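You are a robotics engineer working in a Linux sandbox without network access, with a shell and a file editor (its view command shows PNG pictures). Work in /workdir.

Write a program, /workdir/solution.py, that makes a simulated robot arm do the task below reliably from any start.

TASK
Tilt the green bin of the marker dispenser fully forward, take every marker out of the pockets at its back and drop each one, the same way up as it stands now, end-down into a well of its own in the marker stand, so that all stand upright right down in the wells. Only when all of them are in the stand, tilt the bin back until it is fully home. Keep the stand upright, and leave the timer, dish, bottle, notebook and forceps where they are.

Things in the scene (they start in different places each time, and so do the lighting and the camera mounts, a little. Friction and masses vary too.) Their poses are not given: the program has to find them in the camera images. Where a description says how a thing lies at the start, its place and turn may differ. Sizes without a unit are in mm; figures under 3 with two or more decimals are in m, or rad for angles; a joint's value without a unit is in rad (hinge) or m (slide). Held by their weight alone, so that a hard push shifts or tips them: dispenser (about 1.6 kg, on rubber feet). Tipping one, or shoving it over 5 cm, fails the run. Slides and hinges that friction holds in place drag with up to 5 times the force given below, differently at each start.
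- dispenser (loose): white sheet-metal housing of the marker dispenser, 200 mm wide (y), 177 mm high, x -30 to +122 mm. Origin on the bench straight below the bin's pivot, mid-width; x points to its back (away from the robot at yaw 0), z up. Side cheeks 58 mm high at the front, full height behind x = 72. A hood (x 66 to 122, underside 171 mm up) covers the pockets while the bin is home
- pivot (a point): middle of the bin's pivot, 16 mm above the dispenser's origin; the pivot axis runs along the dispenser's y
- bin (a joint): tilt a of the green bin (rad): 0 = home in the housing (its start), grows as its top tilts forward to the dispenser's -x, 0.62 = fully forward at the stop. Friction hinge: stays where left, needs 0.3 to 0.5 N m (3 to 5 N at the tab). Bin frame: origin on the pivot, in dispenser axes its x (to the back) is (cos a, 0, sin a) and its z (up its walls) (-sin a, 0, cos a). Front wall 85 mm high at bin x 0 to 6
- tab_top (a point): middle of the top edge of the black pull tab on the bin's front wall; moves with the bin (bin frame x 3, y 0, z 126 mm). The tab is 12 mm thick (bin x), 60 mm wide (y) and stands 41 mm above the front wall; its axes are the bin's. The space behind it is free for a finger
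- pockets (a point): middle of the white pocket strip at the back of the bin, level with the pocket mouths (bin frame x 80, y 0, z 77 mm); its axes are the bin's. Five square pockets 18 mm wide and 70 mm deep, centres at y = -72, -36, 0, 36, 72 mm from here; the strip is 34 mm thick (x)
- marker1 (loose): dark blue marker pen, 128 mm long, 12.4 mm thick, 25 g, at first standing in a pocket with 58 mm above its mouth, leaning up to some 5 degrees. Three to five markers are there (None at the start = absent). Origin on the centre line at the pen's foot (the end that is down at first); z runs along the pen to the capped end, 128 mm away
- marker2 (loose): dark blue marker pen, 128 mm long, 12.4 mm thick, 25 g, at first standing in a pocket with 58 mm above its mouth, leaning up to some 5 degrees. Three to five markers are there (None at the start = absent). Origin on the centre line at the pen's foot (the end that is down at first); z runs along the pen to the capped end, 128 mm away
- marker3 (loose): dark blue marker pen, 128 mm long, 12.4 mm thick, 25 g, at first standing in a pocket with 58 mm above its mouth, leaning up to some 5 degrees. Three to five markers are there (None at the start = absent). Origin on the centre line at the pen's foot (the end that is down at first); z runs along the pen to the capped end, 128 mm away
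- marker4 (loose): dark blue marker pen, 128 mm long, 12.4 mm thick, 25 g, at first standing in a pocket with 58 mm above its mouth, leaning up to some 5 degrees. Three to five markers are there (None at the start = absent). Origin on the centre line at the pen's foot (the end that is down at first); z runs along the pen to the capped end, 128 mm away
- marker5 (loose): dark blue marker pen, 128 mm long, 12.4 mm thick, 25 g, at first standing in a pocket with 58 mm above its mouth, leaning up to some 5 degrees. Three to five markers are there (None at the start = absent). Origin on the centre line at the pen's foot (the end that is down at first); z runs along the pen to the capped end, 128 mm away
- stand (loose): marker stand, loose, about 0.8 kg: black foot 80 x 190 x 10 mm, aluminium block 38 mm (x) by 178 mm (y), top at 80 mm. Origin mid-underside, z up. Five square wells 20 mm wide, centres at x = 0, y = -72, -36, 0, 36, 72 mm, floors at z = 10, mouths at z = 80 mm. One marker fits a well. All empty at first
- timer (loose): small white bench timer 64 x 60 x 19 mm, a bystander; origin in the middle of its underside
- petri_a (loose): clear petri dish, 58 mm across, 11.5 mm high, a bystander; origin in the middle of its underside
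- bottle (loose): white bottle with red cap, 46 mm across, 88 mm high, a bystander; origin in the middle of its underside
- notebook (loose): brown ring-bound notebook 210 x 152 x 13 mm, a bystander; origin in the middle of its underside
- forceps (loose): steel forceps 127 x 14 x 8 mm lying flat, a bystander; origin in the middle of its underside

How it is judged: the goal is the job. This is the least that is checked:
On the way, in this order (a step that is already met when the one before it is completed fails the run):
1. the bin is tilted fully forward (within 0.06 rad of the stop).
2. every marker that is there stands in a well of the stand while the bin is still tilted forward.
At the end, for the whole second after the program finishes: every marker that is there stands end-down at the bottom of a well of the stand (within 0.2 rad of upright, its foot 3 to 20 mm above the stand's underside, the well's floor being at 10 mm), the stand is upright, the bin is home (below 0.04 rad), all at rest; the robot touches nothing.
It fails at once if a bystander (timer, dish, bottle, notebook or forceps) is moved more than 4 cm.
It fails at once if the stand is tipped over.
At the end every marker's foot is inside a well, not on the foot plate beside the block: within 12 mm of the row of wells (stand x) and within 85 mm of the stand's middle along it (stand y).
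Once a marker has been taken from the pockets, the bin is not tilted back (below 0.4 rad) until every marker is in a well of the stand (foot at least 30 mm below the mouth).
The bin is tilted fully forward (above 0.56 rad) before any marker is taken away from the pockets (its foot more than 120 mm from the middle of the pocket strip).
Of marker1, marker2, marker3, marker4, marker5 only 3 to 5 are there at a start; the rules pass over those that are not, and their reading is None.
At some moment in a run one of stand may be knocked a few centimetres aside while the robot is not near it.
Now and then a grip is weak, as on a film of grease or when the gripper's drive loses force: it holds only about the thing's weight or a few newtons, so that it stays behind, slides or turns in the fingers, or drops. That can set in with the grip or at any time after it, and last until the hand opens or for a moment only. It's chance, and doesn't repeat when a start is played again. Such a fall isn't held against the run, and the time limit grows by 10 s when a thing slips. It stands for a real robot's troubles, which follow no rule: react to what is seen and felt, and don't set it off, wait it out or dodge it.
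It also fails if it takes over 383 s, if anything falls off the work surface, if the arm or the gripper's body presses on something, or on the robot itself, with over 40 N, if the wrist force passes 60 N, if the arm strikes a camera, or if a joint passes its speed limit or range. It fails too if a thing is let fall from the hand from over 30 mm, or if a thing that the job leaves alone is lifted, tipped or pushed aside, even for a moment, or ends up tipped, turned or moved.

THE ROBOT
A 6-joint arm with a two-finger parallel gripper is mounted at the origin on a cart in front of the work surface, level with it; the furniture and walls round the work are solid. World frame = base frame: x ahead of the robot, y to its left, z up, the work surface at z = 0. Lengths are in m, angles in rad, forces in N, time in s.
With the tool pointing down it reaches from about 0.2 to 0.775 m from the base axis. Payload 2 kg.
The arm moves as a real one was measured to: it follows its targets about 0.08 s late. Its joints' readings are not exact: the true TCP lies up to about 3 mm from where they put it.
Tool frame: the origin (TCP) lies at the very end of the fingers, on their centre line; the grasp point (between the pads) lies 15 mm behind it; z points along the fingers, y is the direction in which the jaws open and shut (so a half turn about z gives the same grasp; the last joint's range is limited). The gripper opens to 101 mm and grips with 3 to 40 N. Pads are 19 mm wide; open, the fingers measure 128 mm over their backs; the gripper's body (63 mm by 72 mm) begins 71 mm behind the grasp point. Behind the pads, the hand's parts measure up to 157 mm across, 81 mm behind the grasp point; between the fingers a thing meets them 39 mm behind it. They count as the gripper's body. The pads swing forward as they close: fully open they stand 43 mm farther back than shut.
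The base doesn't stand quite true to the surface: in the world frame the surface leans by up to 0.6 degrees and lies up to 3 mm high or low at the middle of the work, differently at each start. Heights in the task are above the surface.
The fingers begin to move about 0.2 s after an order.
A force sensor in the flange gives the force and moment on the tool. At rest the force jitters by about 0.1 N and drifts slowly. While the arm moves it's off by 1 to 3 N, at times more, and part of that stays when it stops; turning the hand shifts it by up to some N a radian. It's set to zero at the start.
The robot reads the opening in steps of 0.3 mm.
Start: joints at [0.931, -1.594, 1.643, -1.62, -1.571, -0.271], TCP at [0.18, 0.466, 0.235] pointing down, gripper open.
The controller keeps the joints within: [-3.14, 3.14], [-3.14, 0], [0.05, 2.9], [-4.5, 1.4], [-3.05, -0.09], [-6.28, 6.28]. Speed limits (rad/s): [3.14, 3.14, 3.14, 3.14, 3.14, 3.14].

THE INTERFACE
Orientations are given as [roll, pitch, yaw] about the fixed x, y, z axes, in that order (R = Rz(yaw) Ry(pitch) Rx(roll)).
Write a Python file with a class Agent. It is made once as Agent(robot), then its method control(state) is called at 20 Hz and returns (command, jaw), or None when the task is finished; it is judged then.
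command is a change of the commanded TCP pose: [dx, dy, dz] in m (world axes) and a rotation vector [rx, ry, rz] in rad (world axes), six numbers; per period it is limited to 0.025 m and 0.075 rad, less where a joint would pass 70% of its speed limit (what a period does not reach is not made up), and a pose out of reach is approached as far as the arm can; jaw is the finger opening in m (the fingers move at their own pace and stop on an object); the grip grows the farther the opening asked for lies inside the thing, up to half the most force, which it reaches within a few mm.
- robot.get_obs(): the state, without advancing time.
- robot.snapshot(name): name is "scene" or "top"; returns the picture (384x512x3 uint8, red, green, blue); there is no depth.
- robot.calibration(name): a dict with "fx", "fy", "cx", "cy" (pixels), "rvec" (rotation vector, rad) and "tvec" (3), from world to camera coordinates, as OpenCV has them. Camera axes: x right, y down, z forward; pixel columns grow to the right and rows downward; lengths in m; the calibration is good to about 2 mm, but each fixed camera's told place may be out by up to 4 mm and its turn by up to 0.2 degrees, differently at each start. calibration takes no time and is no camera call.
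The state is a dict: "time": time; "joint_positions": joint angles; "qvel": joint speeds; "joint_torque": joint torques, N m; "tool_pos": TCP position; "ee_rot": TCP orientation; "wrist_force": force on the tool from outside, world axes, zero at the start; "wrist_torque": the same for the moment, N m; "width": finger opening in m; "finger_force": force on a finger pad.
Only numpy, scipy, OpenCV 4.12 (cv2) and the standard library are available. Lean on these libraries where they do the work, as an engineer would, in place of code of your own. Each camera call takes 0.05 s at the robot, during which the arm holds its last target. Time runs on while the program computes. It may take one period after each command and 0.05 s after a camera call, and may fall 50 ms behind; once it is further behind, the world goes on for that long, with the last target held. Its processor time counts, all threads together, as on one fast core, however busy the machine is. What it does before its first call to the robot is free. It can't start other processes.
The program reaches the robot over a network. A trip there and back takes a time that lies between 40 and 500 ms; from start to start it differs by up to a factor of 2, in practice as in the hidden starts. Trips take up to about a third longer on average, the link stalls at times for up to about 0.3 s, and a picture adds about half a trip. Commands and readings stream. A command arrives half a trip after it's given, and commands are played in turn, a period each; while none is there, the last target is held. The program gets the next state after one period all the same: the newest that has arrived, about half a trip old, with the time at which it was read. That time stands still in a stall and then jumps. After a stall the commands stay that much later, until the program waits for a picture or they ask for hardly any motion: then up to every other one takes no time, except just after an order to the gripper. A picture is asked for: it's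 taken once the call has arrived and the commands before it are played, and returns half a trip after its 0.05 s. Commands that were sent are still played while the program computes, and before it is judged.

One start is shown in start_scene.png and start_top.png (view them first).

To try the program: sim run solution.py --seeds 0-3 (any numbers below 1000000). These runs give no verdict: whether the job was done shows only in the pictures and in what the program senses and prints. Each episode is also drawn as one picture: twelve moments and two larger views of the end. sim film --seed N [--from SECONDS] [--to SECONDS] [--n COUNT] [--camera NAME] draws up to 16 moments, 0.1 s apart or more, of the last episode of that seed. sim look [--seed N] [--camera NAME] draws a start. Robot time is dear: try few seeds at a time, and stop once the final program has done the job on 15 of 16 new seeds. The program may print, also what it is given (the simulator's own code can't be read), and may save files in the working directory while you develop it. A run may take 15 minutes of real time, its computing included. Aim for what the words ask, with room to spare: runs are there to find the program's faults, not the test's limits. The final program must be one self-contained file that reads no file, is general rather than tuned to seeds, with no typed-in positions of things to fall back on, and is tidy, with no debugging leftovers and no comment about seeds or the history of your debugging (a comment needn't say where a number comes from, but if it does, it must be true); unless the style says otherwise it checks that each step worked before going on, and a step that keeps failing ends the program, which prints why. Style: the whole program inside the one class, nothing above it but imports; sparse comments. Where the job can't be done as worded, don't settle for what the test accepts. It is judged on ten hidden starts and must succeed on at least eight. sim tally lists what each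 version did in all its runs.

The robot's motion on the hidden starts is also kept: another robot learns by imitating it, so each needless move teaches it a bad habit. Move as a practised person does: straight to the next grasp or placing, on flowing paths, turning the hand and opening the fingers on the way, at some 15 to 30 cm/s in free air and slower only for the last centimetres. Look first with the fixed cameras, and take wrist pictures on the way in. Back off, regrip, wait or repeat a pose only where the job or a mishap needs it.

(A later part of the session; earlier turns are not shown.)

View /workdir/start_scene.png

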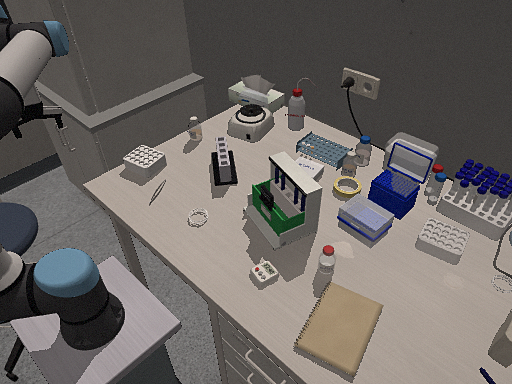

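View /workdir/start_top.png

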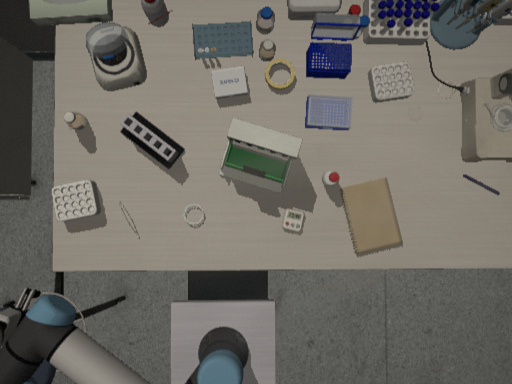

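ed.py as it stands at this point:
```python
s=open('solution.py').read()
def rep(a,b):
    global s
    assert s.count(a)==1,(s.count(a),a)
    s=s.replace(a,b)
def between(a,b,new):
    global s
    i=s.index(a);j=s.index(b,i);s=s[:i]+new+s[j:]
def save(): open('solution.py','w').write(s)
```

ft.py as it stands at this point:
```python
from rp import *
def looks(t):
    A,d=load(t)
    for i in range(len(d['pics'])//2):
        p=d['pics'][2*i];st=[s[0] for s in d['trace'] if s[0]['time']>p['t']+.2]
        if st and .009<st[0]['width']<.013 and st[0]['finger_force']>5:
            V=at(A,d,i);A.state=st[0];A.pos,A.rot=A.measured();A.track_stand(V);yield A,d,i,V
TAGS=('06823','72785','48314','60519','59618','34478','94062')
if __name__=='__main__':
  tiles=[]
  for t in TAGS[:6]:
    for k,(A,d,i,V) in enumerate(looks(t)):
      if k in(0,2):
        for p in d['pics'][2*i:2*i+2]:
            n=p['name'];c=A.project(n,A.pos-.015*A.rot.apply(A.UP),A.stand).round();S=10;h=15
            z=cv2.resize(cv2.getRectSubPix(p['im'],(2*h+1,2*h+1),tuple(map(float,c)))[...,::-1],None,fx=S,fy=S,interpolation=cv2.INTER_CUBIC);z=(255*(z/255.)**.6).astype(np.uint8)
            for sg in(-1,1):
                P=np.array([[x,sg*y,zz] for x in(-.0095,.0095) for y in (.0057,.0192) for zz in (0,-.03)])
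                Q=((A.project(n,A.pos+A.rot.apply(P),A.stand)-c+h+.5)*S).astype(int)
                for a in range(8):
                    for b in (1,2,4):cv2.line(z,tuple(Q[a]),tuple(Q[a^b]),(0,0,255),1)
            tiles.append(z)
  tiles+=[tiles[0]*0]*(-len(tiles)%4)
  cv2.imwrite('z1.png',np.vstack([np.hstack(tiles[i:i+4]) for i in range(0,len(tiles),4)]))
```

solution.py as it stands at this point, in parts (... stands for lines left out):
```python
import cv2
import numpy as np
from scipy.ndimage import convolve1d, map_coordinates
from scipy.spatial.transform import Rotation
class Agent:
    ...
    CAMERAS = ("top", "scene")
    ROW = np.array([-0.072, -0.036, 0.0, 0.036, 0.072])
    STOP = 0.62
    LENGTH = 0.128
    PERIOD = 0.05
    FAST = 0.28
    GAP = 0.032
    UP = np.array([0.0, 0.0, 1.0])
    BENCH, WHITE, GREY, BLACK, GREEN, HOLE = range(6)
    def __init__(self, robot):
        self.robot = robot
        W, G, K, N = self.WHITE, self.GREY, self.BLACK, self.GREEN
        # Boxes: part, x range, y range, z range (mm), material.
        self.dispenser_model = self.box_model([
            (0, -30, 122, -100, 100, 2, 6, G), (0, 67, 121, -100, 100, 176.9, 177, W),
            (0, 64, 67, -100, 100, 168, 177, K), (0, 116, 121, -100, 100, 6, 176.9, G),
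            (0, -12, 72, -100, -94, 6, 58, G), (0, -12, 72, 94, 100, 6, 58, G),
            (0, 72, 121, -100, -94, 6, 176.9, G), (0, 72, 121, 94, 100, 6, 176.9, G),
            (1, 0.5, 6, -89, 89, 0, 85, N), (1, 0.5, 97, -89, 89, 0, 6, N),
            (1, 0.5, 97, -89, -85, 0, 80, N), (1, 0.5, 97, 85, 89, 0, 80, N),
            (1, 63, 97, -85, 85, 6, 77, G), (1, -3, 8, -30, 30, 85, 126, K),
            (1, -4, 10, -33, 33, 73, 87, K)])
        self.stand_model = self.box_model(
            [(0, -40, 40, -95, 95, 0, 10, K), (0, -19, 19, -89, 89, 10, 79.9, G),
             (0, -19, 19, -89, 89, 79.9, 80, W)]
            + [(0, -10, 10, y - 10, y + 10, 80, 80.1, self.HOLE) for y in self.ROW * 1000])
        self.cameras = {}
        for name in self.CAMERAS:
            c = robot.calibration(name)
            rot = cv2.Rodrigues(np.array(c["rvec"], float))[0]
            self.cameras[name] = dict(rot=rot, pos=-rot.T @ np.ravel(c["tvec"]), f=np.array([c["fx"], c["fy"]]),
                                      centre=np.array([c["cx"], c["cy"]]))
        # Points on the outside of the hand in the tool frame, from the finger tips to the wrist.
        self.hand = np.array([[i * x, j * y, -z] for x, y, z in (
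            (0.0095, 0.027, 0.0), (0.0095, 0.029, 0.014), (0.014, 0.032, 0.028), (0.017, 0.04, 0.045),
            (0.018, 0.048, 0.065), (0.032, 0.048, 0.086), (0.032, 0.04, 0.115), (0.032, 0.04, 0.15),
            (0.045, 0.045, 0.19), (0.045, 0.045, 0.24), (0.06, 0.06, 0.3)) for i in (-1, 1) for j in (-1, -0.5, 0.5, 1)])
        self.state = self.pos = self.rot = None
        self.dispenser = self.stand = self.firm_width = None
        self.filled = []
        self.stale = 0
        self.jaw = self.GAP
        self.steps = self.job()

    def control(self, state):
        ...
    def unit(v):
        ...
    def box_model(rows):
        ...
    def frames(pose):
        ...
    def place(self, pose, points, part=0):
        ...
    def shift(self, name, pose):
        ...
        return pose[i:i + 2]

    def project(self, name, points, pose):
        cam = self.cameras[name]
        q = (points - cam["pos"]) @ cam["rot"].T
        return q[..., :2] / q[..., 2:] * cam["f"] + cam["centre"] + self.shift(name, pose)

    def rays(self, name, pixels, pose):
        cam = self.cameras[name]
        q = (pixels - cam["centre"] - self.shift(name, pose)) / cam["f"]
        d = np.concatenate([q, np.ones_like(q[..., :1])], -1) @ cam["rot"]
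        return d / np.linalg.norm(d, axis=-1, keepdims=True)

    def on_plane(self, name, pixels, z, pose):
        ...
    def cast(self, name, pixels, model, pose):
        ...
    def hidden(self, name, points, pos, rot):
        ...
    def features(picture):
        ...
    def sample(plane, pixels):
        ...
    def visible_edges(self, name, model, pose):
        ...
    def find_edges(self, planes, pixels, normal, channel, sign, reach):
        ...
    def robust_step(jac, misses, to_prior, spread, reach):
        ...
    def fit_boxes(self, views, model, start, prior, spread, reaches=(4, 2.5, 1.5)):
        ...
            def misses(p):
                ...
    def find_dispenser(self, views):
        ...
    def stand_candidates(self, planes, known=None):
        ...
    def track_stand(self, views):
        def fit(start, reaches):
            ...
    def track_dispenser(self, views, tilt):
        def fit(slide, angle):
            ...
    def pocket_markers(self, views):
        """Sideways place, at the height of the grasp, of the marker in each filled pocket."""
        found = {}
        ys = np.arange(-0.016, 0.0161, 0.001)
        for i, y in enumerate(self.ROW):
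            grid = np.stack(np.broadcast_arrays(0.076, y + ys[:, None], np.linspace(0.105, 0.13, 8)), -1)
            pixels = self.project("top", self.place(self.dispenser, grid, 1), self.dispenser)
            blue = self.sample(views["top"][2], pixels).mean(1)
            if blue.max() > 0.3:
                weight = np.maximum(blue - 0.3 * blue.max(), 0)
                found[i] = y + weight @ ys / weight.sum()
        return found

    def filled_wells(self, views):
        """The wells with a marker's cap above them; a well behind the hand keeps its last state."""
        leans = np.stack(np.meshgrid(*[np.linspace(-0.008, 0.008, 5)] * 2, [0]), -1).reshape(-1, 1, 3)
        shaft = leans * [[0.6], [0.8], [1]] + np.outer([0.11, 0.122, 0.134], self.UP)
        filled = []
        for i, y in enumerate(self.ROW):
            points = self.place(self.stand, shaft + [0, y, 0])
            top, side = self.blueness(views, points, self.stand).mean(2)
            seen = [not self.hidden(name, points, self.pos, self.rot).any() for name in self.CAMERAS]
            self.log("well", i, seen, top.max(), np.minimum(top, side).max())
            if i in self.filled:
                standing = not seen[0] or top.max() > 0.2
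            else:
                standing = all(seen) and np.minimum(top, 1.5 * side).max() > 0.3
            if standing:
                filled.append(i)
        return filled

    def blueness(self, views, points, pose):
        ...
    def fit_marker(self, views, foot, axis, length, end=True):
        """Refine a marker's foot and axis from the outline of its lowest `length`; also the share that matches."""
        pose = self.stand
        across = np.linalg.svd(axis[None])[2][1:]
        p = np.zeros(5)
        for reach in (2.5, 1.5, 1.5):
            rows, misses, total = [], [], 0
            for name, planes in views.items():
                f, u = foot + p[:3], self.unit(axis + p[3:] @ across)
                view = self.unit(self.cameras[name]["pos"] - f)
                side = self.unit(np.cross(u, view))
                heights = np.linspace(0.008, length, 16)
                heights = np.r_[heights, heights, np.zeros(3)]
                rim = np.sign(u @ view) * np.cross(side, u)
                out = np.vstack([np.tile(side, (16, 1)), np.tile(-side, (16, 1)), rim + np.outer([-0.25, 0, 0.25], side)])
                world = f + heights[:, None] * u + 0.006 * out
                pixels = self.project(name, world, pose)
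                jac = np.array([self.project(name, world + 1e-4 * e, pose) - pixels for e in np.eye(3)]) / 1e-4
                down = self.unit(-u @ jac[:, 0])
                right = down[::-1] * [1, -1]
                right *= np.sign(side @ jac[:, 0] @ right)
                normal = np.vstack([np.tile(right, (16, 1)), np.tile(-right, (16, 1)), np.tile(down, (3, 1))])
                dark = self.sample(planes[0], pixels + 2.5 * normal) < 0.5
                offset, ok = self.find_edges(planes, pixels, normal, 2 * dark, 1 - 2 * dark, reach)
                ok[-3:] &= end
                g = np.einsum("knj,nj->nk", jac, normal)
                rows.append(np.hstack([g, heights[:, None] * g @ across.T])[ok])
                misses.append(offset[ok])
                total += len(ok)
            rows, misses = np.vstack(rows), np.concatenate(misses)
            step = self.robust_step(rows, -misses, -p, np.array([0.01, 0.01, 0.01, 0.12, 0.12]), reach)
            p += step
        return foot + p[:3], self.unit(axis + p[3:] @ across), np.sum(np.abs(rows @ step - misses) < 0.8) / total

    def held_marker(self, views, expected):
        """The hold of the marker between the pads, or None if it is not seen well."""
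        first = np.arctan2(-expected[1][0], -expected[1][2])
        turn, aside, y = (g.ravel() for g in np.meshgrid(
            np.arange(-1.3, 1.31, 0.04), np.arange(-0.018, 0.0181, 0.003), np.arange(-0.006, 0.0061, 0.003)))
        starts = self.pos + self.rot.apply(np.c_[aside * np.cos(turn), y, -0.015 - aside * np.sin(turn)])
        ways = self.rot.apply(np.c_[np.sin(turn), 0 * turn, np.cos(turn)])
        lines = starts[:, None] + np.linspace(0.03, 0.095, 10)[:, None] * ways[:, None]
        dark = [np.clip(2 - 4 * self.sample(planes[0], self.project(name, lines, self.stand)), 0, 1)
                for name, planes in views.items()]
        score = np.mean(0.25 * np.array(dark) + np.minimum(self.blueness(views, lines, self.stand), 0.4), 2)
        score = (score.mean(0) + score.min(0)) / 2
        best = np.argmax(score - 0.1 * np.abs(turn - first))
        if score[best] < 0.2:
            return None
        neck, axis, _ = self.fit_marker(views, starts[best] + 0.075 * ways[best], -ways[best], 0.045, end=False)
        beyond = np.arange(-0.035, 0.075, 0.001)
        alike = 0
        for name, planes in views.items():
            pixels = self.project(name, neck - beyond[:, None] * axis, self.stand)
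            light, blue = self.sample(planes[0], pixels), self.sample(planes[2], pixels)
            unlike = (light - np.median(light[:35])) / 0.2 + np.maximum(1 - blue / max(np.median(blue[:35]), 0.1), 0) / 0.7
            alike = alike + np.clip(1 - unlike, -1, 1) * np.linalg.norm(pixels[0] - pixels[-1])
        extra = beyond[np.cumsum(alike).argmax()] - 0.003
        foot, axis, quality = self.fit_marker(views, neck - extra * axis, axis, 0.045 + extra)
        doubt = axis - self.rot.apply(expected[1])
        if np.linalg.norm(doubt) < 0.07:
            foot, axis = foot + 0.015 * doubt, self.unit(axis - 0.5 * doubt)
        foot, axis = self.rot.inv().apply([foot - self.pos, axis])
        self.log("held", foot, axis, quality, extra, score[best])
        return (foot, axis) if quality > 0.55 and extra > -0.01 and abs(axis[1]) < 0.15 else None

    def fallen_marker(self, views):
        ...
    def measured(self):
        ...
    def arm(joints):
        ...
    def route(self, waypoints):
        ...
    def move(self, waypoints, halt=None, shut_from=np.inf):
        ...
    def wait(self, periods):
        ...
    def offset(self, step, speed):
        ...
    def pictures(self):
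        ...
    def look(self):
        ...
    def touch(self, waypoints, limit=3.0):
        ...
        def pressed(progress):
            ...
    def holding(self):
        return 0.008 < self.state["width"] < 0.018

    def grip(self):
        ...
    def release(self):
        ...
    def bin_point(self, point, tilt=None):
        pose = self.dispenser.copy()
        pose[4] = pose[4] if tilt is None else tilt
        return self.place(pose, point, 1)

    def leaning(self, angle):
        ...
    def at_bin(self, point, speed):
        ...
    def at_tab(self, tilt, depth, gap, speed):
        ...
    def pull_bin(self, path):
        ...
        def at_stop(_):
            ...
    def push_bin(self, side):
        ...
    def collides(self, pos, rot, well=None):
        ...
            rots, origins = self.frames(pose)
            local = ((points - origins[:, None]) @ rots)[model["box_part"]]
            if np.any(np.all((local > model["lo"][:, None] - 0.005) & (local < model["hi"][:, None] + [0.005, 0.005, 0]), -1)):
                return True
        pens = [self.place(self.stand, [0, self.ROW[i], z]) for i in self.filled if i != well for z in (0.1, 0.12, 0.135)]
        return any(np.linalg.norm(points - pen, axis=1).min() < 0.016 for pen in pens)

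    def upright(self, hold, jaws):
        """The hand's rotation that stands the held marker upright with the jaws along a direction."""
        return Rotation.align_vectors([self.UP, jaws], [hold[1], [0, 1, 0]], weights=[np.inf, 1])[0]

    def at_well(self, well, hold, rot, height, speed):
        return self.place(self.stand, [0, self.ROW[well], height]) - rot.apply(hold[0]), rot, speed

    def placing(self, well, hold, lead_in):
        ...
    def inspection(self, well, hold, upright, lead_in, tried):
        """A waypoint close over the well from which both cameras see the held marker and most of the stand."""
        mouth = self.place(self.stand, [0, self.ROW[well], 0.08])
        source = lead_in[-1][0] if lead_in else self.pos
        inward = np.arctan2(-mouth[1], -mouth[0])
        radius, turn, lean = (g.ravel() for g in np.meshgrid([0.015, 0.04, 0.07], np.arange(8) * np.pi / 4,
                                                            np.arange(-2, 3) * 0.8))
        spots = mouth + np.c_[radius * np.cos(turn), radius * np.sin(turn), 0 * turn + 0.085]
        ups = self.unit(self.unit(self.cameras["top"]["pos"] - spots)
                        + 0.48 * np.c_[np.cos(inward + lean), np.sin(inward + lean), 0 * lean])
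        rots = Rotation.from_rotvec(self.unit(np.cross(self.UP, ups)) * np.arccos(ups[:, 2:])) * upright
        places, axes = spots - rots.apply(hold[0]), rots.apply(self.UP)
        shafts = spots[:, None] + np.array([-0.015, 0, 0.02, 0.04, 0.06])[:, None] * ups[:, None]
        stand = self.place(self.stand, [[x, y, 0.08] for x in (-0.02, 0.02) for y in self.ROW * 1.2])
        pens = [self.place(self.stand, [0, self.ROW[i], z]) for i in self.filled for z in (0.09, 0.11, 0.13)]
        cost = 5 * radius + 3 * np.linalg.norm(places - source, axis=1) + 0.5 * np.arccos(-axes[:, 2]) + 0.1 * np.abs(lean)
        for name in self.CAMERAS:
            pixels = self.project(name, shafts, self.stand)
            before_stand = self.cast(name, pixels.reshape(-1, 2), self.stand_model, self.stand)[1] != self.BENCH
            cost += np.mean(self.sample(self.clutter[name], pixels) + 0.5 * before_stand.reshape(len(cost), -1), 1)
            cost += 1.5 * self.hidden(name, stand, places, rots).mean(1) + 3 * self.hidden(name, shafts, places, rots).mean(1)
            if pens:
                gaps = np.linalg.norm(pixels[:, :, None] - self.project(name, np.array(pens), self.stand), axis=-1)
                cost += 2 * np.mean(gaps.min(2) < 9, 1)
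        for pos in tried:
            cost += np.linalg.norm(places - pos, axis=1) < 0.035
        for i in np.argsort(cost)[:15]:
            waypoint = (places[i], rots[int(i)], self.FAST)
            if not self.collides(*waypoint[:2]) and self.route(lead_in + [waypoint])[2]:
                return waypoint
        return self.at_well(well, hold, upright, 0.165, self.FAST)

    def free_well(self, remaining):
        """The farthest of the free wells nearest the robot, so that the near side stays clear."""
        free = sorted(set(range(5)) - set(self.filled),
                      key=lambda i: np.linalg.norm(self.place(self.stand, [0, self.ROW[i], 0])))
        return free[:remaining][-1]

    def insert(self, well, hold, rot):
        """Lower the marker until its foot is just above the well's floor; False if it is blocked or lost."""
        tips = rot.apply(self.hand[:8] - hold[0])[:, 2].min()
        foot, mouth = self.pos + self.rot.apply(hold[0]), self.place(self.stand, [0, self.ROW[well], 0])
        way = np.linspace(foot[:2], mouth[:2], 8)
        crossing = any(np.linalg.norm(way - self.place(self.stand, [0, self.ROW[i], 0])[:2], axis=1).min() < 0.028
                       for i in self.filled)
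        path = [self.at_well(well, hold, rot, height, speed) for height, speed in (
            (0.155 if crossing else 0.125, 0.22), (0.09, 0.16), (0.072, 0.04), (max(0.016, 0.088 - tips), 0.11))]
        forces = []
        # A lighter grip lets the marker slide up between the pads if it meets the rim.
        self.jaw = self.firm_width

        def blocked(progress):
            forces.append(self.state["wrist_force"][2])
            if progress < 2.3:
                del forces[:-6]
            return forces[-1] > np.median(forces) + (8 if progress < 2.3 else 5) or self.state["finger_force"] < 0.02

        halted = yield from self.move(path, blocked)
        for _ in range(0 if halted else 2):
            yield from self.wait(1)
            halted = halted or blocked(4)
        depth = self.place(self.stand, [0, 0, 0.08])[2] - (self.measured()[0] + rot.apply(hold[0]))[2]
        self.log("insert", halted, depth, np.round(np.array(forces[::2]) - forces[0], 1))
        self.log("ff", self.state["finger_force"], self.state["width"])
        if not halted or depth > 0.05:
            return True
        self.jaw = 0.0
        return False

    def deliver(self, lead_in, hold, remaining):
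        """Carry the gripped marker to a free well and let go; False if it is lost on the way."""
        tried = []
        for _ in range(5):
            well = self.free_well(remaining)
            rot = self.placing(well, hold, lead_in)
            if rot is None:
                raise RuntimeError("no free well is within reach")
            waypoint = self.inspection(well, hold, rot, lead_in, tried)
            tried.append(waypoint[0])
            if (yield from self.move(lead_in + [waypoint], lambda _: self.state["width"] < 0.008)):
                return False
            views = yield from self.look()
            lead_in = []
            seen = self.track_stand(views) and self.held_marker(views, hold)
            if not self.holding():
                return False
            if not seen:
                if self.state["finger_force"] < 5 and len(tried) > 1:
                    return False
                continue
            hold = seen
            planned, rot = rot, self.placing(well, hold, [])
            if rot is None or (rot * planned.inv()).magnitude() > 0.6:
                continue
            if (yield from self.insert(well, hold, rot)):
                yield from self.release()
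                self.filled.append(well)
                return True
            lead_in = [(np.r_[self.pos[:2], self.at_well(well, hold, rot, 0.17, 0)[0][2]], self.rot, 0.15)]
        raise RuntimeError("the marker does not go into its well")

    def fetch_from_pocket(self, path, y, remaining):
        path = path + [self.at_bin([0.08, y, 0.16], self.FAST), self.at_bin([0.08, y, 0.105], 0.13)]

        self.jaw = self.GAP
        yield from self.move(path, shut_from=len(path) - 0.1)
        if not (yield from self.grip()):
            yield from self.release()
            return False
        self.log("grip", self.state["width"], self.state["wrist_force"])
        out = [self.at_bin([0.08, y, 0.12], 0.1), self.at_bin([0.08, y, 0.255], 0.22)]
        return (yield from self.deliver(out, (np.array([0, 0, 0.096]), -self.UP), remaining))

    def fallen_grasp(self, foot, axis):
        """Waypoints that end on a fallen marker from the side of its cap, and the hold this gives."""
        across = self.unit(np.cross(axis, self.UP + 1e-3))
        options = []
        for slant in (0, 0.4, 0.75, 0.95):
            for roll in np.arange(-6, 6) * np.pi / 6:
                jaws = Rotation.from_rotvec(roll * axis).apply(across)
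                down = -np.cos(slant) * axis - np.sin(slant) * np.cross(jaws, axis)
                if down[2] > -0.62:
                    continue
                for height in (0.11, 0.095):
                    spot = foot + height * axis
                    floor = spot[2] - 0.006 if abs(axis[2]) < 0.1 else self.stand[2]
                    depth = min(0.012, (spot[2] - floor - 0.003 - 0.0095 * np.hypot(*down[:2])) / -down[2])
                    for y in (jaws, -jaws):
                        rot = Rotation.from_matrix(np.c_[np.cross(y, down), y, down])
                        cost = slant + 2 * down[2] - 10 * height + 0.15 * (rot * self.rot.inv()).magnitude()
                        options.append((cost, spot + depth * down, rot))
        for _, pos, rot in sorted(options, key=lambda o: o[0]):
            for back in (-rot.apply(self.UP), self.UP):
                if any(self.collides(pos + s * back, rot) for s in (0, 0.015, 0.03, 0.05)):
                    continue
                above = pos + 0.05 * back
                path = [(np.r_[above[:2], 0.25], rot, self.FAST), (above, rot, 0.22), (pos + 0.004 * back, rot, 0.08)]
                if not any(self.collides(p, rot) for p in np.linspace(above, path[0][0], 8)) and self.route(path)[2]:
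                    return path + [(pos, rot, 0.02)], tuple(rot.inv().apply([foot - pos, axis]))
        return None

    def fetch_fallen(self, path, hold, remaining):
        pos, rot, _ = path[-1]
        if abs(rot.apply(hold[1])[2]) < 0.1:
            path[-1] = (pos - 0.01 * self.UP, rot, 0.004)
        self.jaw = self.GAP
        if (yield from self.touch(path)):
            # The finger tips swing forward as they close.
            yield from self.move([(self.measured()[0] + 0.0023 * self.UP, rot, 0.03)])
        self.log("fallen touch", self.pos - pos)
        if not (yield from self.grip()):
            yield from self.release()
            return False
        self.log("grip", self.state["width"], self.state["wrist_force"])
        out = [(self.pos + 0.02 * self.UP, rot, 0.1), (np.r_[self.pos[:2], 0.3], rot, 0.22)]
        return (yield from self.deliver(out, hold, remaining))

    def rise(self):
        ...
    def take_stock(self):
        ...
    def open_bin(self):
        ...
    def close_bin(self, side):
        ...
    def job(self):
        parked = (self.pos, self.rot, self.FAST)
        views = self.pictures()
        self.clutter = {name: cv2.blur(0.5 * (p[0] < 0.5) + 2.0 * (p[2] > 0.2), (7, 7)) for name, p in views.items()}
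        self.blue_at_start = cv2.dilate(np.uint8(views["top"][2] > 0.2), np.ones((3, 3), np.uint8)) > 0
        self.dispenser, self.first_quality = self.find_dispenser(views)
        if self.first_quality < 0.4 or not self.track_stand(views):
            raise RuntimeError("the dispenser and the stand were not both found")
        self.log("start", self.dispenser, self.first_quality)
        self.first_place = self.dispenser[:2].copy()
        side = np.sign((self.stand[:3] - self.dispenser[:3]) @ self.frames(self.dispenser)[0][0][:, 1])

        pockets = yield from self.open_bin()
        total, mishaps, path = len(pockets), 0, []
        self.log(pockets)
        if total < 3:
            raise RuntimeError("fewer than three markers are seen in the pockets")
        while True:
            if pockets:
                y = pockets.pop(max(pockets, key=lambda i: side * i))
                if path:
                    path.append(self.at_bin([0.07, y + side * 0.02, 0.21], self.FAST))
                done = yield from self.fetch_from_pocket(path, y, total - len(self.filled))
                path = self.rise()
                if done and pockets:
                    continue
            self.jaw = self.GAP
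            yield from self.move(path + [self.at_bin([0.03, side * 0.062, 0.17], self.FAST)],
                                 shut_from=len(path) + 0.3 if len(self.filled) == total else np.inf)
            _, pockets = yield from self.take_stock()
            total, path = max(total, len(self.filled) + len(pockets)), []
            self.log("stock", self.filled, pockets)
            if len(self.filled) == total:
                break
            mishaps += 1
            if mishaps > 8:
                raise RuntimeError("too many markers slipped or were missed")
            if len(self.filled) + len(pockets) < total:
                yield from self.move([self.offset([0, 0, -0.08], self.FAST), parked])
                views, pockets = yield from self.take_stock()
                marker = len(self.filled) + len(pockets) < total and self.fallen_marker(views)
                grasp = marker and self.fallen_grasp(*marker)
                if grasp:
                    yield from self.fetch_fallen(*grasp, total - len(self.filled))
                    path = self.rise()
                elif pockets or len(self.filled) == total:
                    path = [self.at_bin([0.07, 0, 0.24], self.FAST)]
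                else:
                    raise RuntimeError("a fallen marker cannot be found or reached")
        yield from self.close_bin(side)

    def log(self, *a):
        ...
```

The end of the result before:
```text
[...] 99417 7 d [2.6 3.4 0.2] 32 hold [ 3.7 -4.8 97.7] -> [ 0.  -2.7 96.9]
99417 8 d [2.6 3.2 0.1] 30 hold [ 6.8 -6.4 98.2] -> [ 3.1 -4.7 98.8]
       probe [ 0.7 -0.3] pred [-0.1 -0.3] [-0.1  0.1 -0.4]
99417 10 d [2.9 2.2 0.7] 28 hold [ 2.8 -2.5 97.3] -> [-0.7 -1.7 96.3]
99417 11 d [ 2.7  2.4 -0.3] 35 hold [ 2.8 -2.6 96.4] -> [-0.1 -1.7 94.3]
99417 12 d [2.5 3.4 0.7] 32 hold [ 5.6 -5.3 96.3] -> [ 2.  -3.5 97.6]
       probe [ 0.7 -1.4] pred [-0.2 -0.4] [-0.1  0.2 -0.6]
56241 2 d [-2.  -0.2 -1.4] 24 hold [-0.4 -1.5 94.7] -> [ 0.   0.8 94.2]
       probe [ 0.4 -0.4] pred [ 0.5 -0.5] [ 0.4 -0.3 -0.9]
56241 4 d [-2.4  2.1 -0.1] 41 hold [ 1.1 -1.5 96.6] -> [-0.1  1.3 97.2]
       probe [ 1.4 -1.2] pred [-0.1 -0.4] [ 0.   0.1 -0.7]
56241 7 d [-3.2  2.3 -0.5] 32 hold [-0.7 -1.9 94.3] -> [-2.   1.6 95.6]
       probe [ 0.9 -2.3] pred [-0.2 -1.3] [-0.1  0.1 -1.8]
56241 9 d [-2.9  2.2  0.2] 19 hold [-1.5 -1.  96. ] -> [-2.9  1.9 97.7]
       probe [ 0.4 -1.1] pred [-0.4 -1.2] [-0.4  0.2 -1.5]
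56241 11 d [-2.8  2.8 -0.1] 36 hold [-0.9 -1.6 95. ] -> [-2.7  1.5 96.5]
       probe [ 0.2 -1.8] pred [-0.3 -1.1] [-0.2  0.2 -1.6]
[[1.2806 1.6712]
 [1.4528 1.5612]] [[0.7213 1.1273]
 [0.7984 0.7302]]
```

```bash
cd /workdir; python3 - <<'E'
from ed import *
rep('''        self.filled = []
''','''        self.filled = []
        self.bias = np.zeros(3)
''')
rep('''    def held_marker(self''','''    def track_fingers(self, views):
        """Update the bias: where the cameras see the black finger tips, less where the joints put them."""
        corners = np.array([[x, y, z] for x in (-0.0095, 0.0095) for y in (-0.0185, 0.0185) for z in (0, -0.03)])
        shares = np.linspace(0.12, 0.88, 9)[:, None, None]
        bias = self.bias
        for reach in (2.5, 1.5, 1.5):
            rows, misses = [], []
            for name, planes in views.items():
                outline = self.project(name, self.pos + bias + self.rot.apply(corners), self.stand)
                a = cv2.convexHull(outline.astype(np.float32), returnPoints=False).ravel()
                b = np.roll(a, -1)
                points = (corners[a] * (1 - shares) + corners[b] * shares).reshape(-1, 3)
                keep = (points[:, 2] > -0.018) & (np.abs(points[:, 1]) > 0.008)
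                normal = np.tile(self.unit(outline[b] - outline[a])[:, ::-1] * [1, -1], (len(shares), 1))[keep]
                pixels, jac = self.linearise(name, self.pos + bias + self.rot.apply(points[keep]))
                normal *= np.sign(((pixels - outline.mean(0)) * normal).sum(1, keepdims=True))
                offset, ok = self.find_edges(planes, pixels, normal, np.zeros(len(pixels), int), np.ones(len(pixels)), reach)
                rows.append(np.einsum("knj,nj->nk", jac, normal)[ok])
                misses.append(-offset[ok])
            misses = np.concatenate(misses)
            bias = bias + self.robust_step(np.vstack(rows), misses, self.bias - bias, np.full(3, 0.003), reach)
        self.log("bias", bias, np.sum(np.abs(misses) < 0.6))
        if np.sum(np.abs(misses) < 0.6) > 20 and np.linalg.norm(bias) < 0.011:
            self.bias = bias

    def held_marker(self''')
rep('''    def rays(self''','''    def linearise(self, name, points):
        """Pixels of points near the stand, and their change with each world coordinate."""
        pixels = self.project(name, points, self.stand)
        return pixels, np.array([self.project(name, points + 1e-4 * e, self.stand) - pixels for e in np.eye(3)]) / 1e-4

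    def rays(self''')
rep('''        pose = self.stand
''','')
between('''                world = f + heights''','''                down = self.unit''','''                pixels, jac = self.linearise(name, f + heights[:, None] * u + 0.006 * out)
''')
rep('''        first = np.arctan2(-exp''','''        self.track_fingers(views)
        tcp = self.pos + self.bias
        first = np.arctan2(-exp''')
rep("starts = self.pos + self.rot.apply(np.c_[aside","starts = tcp + self.rot.apply(np.c_[aside")
rep("np.arange(-0.006, 0.0061, 0.003)))","np.arange(-0.003, 0.0031, 0.003)))")
between('''        neck, axis, _ = self.fit_marker''','''        doubt =''','''        foot, axis, _ = self.fit_marker(views, starts[best] + 0.08 * ways[best], -ways[best], 0.05, end=False)
        for _ in range(2):
            # The foot is where the shaft stops looking as it does next to the fingers.
            lengths = np.arange(0.04, 0.15, 0.001)
            shaft = foot + ((starts[best] - foot) @ axis - lengths[:, None]) * axis
            alike = 0
            for name, planes in views.items():
                side = self.unit(np.cross(axis, self.cameras[name]["pos"] - foot))
                pixels = self.project(name, shaft + np.array([-0.002, 0, 0.002])[:, None, None] * side, self.stand)
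                light, blue = self.sample(planes[0], pixels).min(0), self.sample(planes[2], pixels).max(0)
                unlike = (light - np.median(light[:35])) / 0.2 + 1.4 * np.maximum(1 - blue / max(np.median(blue[:35]), 0.1), 0)
                alike = alike + np.clip(1 - unlike, -1, 1) * np.linalg.norm(pixels[1, 0] - pixels[1, -1])
            end = np.cumsum(alike).argmax()
            foot, axis, quality = self.fit_marker(views, shaft[end] + 0.003 * axis, axis, lengths[end] - 0.035)
''')
rep("[foot - self.pos, axis])","[foot - tcp, axis])")
rep("quality, extra, score","quality, lengths[end], score")
rep("extra > -0.01","lengths[end] > 0.07")
rep('''        return self.place(pose, point, 1)
''','''        return self.place(pose, point, 1) - self.bias
''')
rep("[0, self.ROW[well], height]) - rot.apply(hold[0])","[0, self.ROW[well], height]) - self.bias - rot.apply(hold[0])")
rep("places, axes = spots - rots.apply(hold[0]), rots.apply(self.UP)","places = spots - self.bias - rots.apply(hold[0])")
rep("source = lead_in[-1][0] if lead_in else self.pos","source = lead_in[-1] if lead_in else (self.pos, self.rot)")
between('''        cost = 5 * radius''','''        for name in self.CAMERAS:
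            pixels = self.project(name, shafts''','''        cost = 6 * radius + 3 * np.linalg.norm(places - source[0], axis=1) + 0.2 * np.abs(lean)
        cost += 0.5 * (rots * source[1].inv()).magnitude() + 0.7 * np.arccos(-rots.apply(self.UP)[:, 2])
        cost += 5 * self.at_hood(shafts).any(1)
''')
rep('''    def upright(self''','''    def at_hood(self, points):
        x, y, z = np.moveaxis((points - self.dispenser[:3]) @ self.frames(self.dispenser)[0][0], -1, 0)
        return (x > 0.04) & (x < 0.147) & (np.abs(y) < 0.125) & (z < 0.197)

    def over_hood(self, path, goal, lowest=(0, 0, 0)):
        """The path continued to a goal, arched where the load's lowest point would brush the hood."""
        pos, rot = path[-1][:2] if path else (self.pos, self.rot)
        shares = np.linspace(0, 1, 21)[1:-1, None]
        places, rots = pos + shares * (goal[0] - pos), Rotation.from_rotvec(shares * (goal[1] * rot.inv()).as_rotvec()) * rot
        points = places + rots.apply(lowest)
        low = np.flatnonzero(self.at_hood(points)).tolist()
        return path + [(places[i] + (self.dispenser[2] + 0.205 - points[i, 2]) * self.UP, rots[i], goal[2])
                       for i in sorted(set(low[:1] + low[-1:]))] + [goal]

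    def upright(self''')
between('''        """The farthest of the free wells''','''    def insert''','''        """Wells are filled towards the near end of the row, which leaves that side clear for the hand."""
        return [i for i in self.well_order if i not in self.filled][:remaining][-1]

    def stand_unmoved(self):
        views = {"scene": self.features(self.robot.snapshot("scene"))}
        self.state = self.robot.get_obs()
        quality = self.fit_boxes(views, self.stand_model, self.stand, self.stand, np.full(9, 1e-3), (1.5,))[1]
        self.log("unmoved", quality)
        return quality > 0.35

''')
rep('''    def insert(self, well, hold, rot):
        """Lower the marker until its foot is just above the well's floor; False if it is blocked or lost."""
''','''    def insert(self, well, hold, rot):
        """Lower the marker until its foot is just above the well's floor; False if it is blocked or lost."""
''')
between('''        for _ in range(0 if halted else 2)''','''    def deliver''','''        depth = self.stand[2] + 0.08 - (self.measured()[0] + self.bias + rot.apply(hold[0]))[2]
        self.log("insert", halted, depth, np.round(np.array(forces[::2]) - forces[0], 1))
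        return not halted or depth > 0.05

''')
between('''        tried = []
''','''    def fetch_from_pocket''','''        tried, doubted = [], False
        for _ in range(5):
            well = self.free_well(remaining)
            planned = self.placing(well, hold, lead_in)
            if planned is None:
                raise RuntimeError("the next free well is out of reach")
            waypoint = self.inspection(well, hold, planned, lead_in, tried)
            tried.append(waypoint[0])
            self.jaw = 0.0
            if (yield from self.move(self.over_hood(lead_in, waypoint, hold[0]), lambda _: self.state["width"] < 0.008)):
                return False
            views = yield from self.look()
            if not self.holding():
                return False
            seen, lead_in = self.track_stand(views) and self.held_marker(views, hold), []
            if not seen:
                continue
            hold = seen
            rot = self.placing(well, hold, [])
            if rot is None or (rot * planned.inv()).magnitude() > 0.6:
                continue
            if (yield from self.insert(well, hold, rot)):
                # A knock after the inspection would have left the marker beside its well.
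                if doubted or self.stand_unmoved():
                    yield from self.release()
                    self.filled.append(well)
                    return True
                doubted = True
            lead_in = [(np.r_[self.pos[:2], self.at_well(well, hold, rot, 0.17, 0)[0][2]], self.rot, 0.15)]
        raise RuntimeError("the marker does not go into its well")

''')
rep('''        return 0.008 < self.state["width"] < 0.018''','''        return 0.008 < self.state["width"] < 0.018 and self.state["finger_force"] > 0.02''')
rep("np.array([0, 0, 0.096])","np.array([0, 0, 0.095])")
rep("def fallen_grasp(self, foot, axis):","def fallen_grasp(self, foot, axis, remaining):")
rep('''        """Waypoints that end on a fallen marker from the side of its cap, and the hold this gives."""''','''        """Ways in to and out from a grasp on a fallen marker's cap end, and the hold this gives; or None."""''')
rep("cost = slant + 2 * down[2]","cost = 1.5 * slant + 2 * down[2]")
between('''        for _, pos, rot in sorted(options, key=lambda o: o[0]):
            for back''','''        pos, rot, _ = path[-1]
        if abs''','''        for _, pos, rot in sorted(options, key=lambda o: o[0]):
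            down, hold = rot.apply(self.UP), tuple(rot.inv().apply([foot - pos, axis]))
            plumb = Rotation.align_vectors([-self.UP], [down])[0] * rot
            for back in (-down, self.UP):
                above = pos + 0.05 * back
                over = np.r_[above[:2], 0.21]
                if any(self.collides(p, rot) for p in np.vstack([np.linspace(pos, above, 4), np.linspace(above, over, 7)])):
                    continue
                way_in = [(p - self.bias, rot, speed) for p, speed in (
                    (over, self.FAST), (above, 0.22), (pos + 0.004 * back, 0.08), (pos, 0.02))]
                way_out = [(above, rot, 0.1), (np.r_[above[:2], 0.17], rot, 0.2), (np.r_[above[:2], 0.3], plumb, 0.2)]
                if self.route(way_in + way_out)[2] and self.placing(self.free_well(remaining), hold, way_in + way_out):
                    return way_in, way_out, hold
        return None

    def fetch_fallen(self, path, way_out, hold, remaining):
''')
rep('''way_in + way_out):
                    return''','''way_in + way_out) is not None:
                    return''')
rep('''        out = [(self.pos + 0.02 * self.UP, rot, 0.1), (np.r_[self.pos[:2], 0.3], rot, 0.22)]
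        return (yield from self.deliver(out, hold, remaining))''','''        return (yield from self.deliver([(self.pos + 0.01 * self.UP, rot, 0.06)] + way_out, hold, remaining))''')
rep("self.fallen_grasp(*marker)","self.fallen_grasp(*marker, total - len(self.filled))")
rep("path.append(self.at_bin([0.07, y + side * 0.02, 0.21], self.FAST))","path = self.over_hood(path, self.at_bin([0.07, y + side * 0.02, 0.21], self.FAST))")
rep('''            yield from self.move(path + [self.at_bin([0.03, side * 0.062, 0.17], self.FAST)],
                                 shut_from=len(path) + 0.3 if len(self.filled) == total else np.inf)
''','''            path = self.over_hood(path, self.at_bin([0.03, side * 0.062, 0.185], self.FAST))
            yield from self.move(path, shut_from=len(path) - 0.7 if len(self.filled) == total else np.inf)
''')
rep('''        side = np.sign(''','''        ends = np.linalg.norm(self.place(self.stand, [[0, -0.07, 0], [0, 0.07, 0]]), axis=1)
        self.well_order = range(5) if ends[0] < ends[1] else range(4, -1, -1)
        side = np.sign(''')
rep("            self.log(\"well\", i, seen, top.max(), np.minimum(top, side).max())\n","            self.log(\"occ\", i, seen, top.max(), np.minimum(top, side).max())\n")
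rep("if blue.max() > 0.3:","if blue.max() > 0.25:")
save()
E
python3 - <<'E'
from ft import *
for t in TAGS+('81841','20199','99417','56241'):
    b=np.zeros(3)
    for A,d,i,V in looks(t):
        if A.pos[2]<.21: continue
        t0=time.process_time();h=A.held_marker(V,(0,-A.UP));print(t,i,A.bias*1e3,h and (h[0]*1e3).round(1),h and h[1].round(3),round(time.process_time()-t0,3))
A,d=load('56241');V0=at(A,d,0);A.blue_at_start=cv2.dilate(np.uint8(V0["top"][2] > 0.2), np.ones((3, 3), np.uint8)) > 0
V=at(A,d,14);A.filled=[1,2,3,4];A.well_order=range(5);A.state=d['trace'][0][0];m=A.fallen_marker(V);t0=time.process_time();print(A.fallen_grasp(*m,1),time.process_time()-t0)
E
```

```text
06823 2 [1.0182 3.4262 0.5873] [-2.1 -1.8 94.1] [ 0.003  0.006 -1.   ] 0.029
06823 3 [1.7891 3.8071 0.3585] [-3.1 -1.3 92.4] [ 0.005  0.008 -1.   ] 0.03
06823 4 [1.565  3.6227 0.4834] [-3.9 -1.4 93.9] [ 0.004  0.012 -1.   ] 0.03
06823 5 [1.305  3.2676 0.6338] [-3.5 -1.3 93.9] [ 0.004  0.01  -1.   ] 0.029
72785 2 [ 0.948   3.3672 -0.2268] [-3.4 -1.4 94.9] [-0.002  0.01  -1.   ] 0.031
72785 3 [ 1.3078  3.0314 -0.3276] [-3.3 -0.1 94.4] [-0.     0.001 -1.   ] 0.029
72785 4 [ 1.3321  2.6342 -0.0823] [-3.   0.3 94. ] [ 0.001 -0.006 -1.   ] 0.03
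72785 5 [ 0.86    4.3216 -0.1171] [ 0.6  0.4 87.8] [-0.026 -0.001 -1.   ] 0.047
48314 2 [-1.4481 -1.1012  0.4186] [ 0.7 -0.8 93.9] [-0.001  0.006 -1.   ] 0.03
48314 3 [-0.6842 -0.9352  1.0058] [-0.7 -1.  95.2] [-0.001  0.005 -1.   ] 0.03
48314 4 [-0.2526 -1.0546  1.1967] [-5.8  1.4 89.4] [ 0.071 -0.029 -0.997] 0.03
48314 5 [-0.1862 -0.5916  1.2998] [-0.9  0.  94.8] [ 0.002  0.    -1.   ] 0.03
60519 2 [-2.1235  1.7863 -0.9433] [-1.6 -0.3 94.1] [ 0.018 -0.004 -1.   ] 0.03
60519 3 [-2.5585  0.6256 -0.6701] [-6.1 -0.  83.6] [ 0.095  0.006 -0.995] 0.03
60519 4 [-2.496   2.0956 -0.3118] [-1.3 -1.  98. ] [-0.002  0.015 -1.   ] 0.03
60519 5 [-2.5004  1.8837 -0.6126] [-1.7 -0.4 95.6] [ 0.017  0.003 -1.   ] 0.03
60519 6 [-1.585   0.3913 -0.7492] [-13.4  -7.6 122.5] [ 0.046  0.057 -0.997] 0.031
60519 8 [-2.4553  0.6761 -0.3387] [-0.2  0.1 95.2] [-0.003 -0.005 -1.   ] 0.031
59618 3 [ 0.8528  1.9193 -0.307 ] [-0.4 -1.8 96.7] [-0.006  0.014 -1.   ] 0.029
59618 4 [ 0.6217  1.9678 -0.4163] [-0.  -0.9 95.1] [-0.002  0.007 -1.   ] 0.029
59618 5 [1.6318 0.8277 0.0091] [-5.7  0.6 87.6] [ 0.015 -0.001 -1.   ] 0.03
34478 2 [1.6481 1.0578 0.5253] [-0.2 -2.5 95.8] [ 0.014  0.01  -1.   ] 0.028
94062 2 [ 0.3967  1.7048 -0.4598] [-1.2  0.4 93.1] [ 0.009 -0.    -1.   ] 0.03
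94062 6 [ 0.0459  2.0537 -0.2933] [-1.4  0.9 91.7] [-0.013  0.001 -1.   ] 0.029
81841 2 [ 1.5285  0.7747 -0.2105] [-1.4 -1.2 93.1] [ 0.001  0.007 -1.   ] 0.041
81841 4 [ 1.6845 -0.8192  1.2896] [-10.1   6.8 107.7] [ 0.072 -0.063 -0.995] 0.03
81841 6 [1.4472 2.2229 0.6318] [-15.2  -0.4  73.4] [ 0.148  0.004 -0.989] 0.028
81841 8 [0.9806 0.3265 1.151 ] [-1.2 -1.7 92.9] [ 0.005  0.015 -1.   ] 0.028
20199 2 [0.7404 3.2101 3.85  ] [-0.9 -3.  99. ] [ 0.016  0.008 -1.   ] 0.03
20199 4 [2.8724 5.1376 3.3567] [-2.5 -2.2 98.7] [-0.006  0.009 -1.   ] 0.029
20199 6 [4.786  5.7347 2.1439] [-1.7 -2.4 98.7] [-0.001  0.007 -1.   ] 0.029
20199 8 [5.1996 5.8514 1.7007] [-1.5 -0.7 98.2] [-0.006  0.013 -1.   ] 0.028
99417 2 [2.6235 2.6057 0.9758] [-0.9 -1.8 96.8] [-0.004  0.011 -1.   ] 0.028
99417 3 [2.7132 3.8039 1.4357] [-1.6 -2.3 97.5] [-0.001  0.008 -1.   ] 0.03
99417 4 [3.1125 4.3307 0.0114] [ 0.9 -3.1 98.1] [-0.019  0.02  -1.   ] 0.03
99417 6 [3.2007 2.8724 0.4107] [-0.9 -1.2 95.6] [ 0.002  0.001 -1.   ] 0.028
99417 7 [2.8123 3.9828 0.1296] [-0.3 -2.2 96.8] [-0.001  0.01  -1.   ] 0.03
99417 8 [ 3.0639  4.1972 -0.3376] [ 2.1 -3.7 98.4] [-0.02   0.019 -1.   ] 0.03
99417 10 [3.0542 3.2161 0.3974] [-1.  -0.9 95.8] [-0.002  0.009 -1.   ] 0.029
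99417 11 [ 2.6148  2.7712 -0.0732] [-0.3 -1.3 94.5] [ 0.005  0.003 -1.   ] 0.028
99417 12 [2.8846 4.2313 0.3531] [ 1.1 -2.8 97.4] [-0.009  0.014 -1.   ] 0.029
56241 2 [-1.7831  0.4053 -0.9036] [-0.6  0.6 94.7] [-0.006 -0.001 -1.   ] 0.028
56241 4 [-2.1593  2.4792 -0.3152] [-0.5  1.2 97.5] [-0.005 -0.005 -1.   ] 0.03
56241 7 [-2.8078  2.8679 -0.2867] [-2.5  1.3 96. ] [-0.003 -0.004 -1.   ] 0.029
56241 9 [-3.6301  1.7447  1.3487] [-2.3  2.  99. ] [-0.012 -0.009 -1.   ] 0.029
56241 11 [-2.9772  3.1156  0.8071] [-2.5  1.5 97.7] [ 0.011 -0.006 -1.   ] 0.035
([(array([ 0.6081, -0.1058,  0.21  ]), Rotation.from_matrix(array([[ 0.7901, -0.2369, -0.5654],
                            [-0.1934, -0.9715,  0.1368],
                            [-0.5817,  0.0012, -0.8134]])), 0.28), (array([ 0.6081, -0.1058,  0.0465]), Rotation.from_matrix(array([[ 0.7901, -0.2369, -0.5654],
                            [-0.1934, -0.9715,  0.1368],
                            [-0.5817,  0.0012, -0.8134]])), 0.22), (array([ 0.5821, -0.0995,  0.0091]), Rotation.from_matrix(array([[ 0.7901, -0.2369, -0.5654],
                            [-0.1934, -0.9715,  0.1368],
                            [-0.5817,  0.0012, -0.8134]])), 0.08), (array([ 0.5799, -0.0989,  0.0058]), Rotation.from_matrix(array([[ 0.7901, -0.2369, -0.5654],
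                            [-0.1934, -0.9715,  0.1368],
                            [-0.5817,  0.0012, -0.8134]])), 0.02)], [(array([ 0.6081, -0.1058,  0.0465]), Rotation.from_matrix(array([[ 0.7901, -0.2369, -0.5654],
                            [-0.1934, -0.9715,  0.1368],
                            [-0.5817,  0.0012, -0.8134]])), 0.1), (array([ 0.6081, -0.1058,  0.17  ]), Rotation.from_matrix(array([[ 0.7901, -0.2369, -0.5654],
                            [-0.1934, -0.9715,  0.1368],
                            [-0.5817,  0.0012, -0.8134]])), 0.2), (array([ 0.6081, -0.1058,  0.3   ]), Rotation.from_matrix(array([[ 0.9714, -0.2373,  0.    ],
                            [-0.2373, -0.9714,  0.    ],
                            [-0.    , -0.    , -1.    ]])), 0.2)], (array([-0.0895, -0.    ,  0.0671]), array([ 0.8134,  0.    , -0.5817]))) 0.09765686000000073
```

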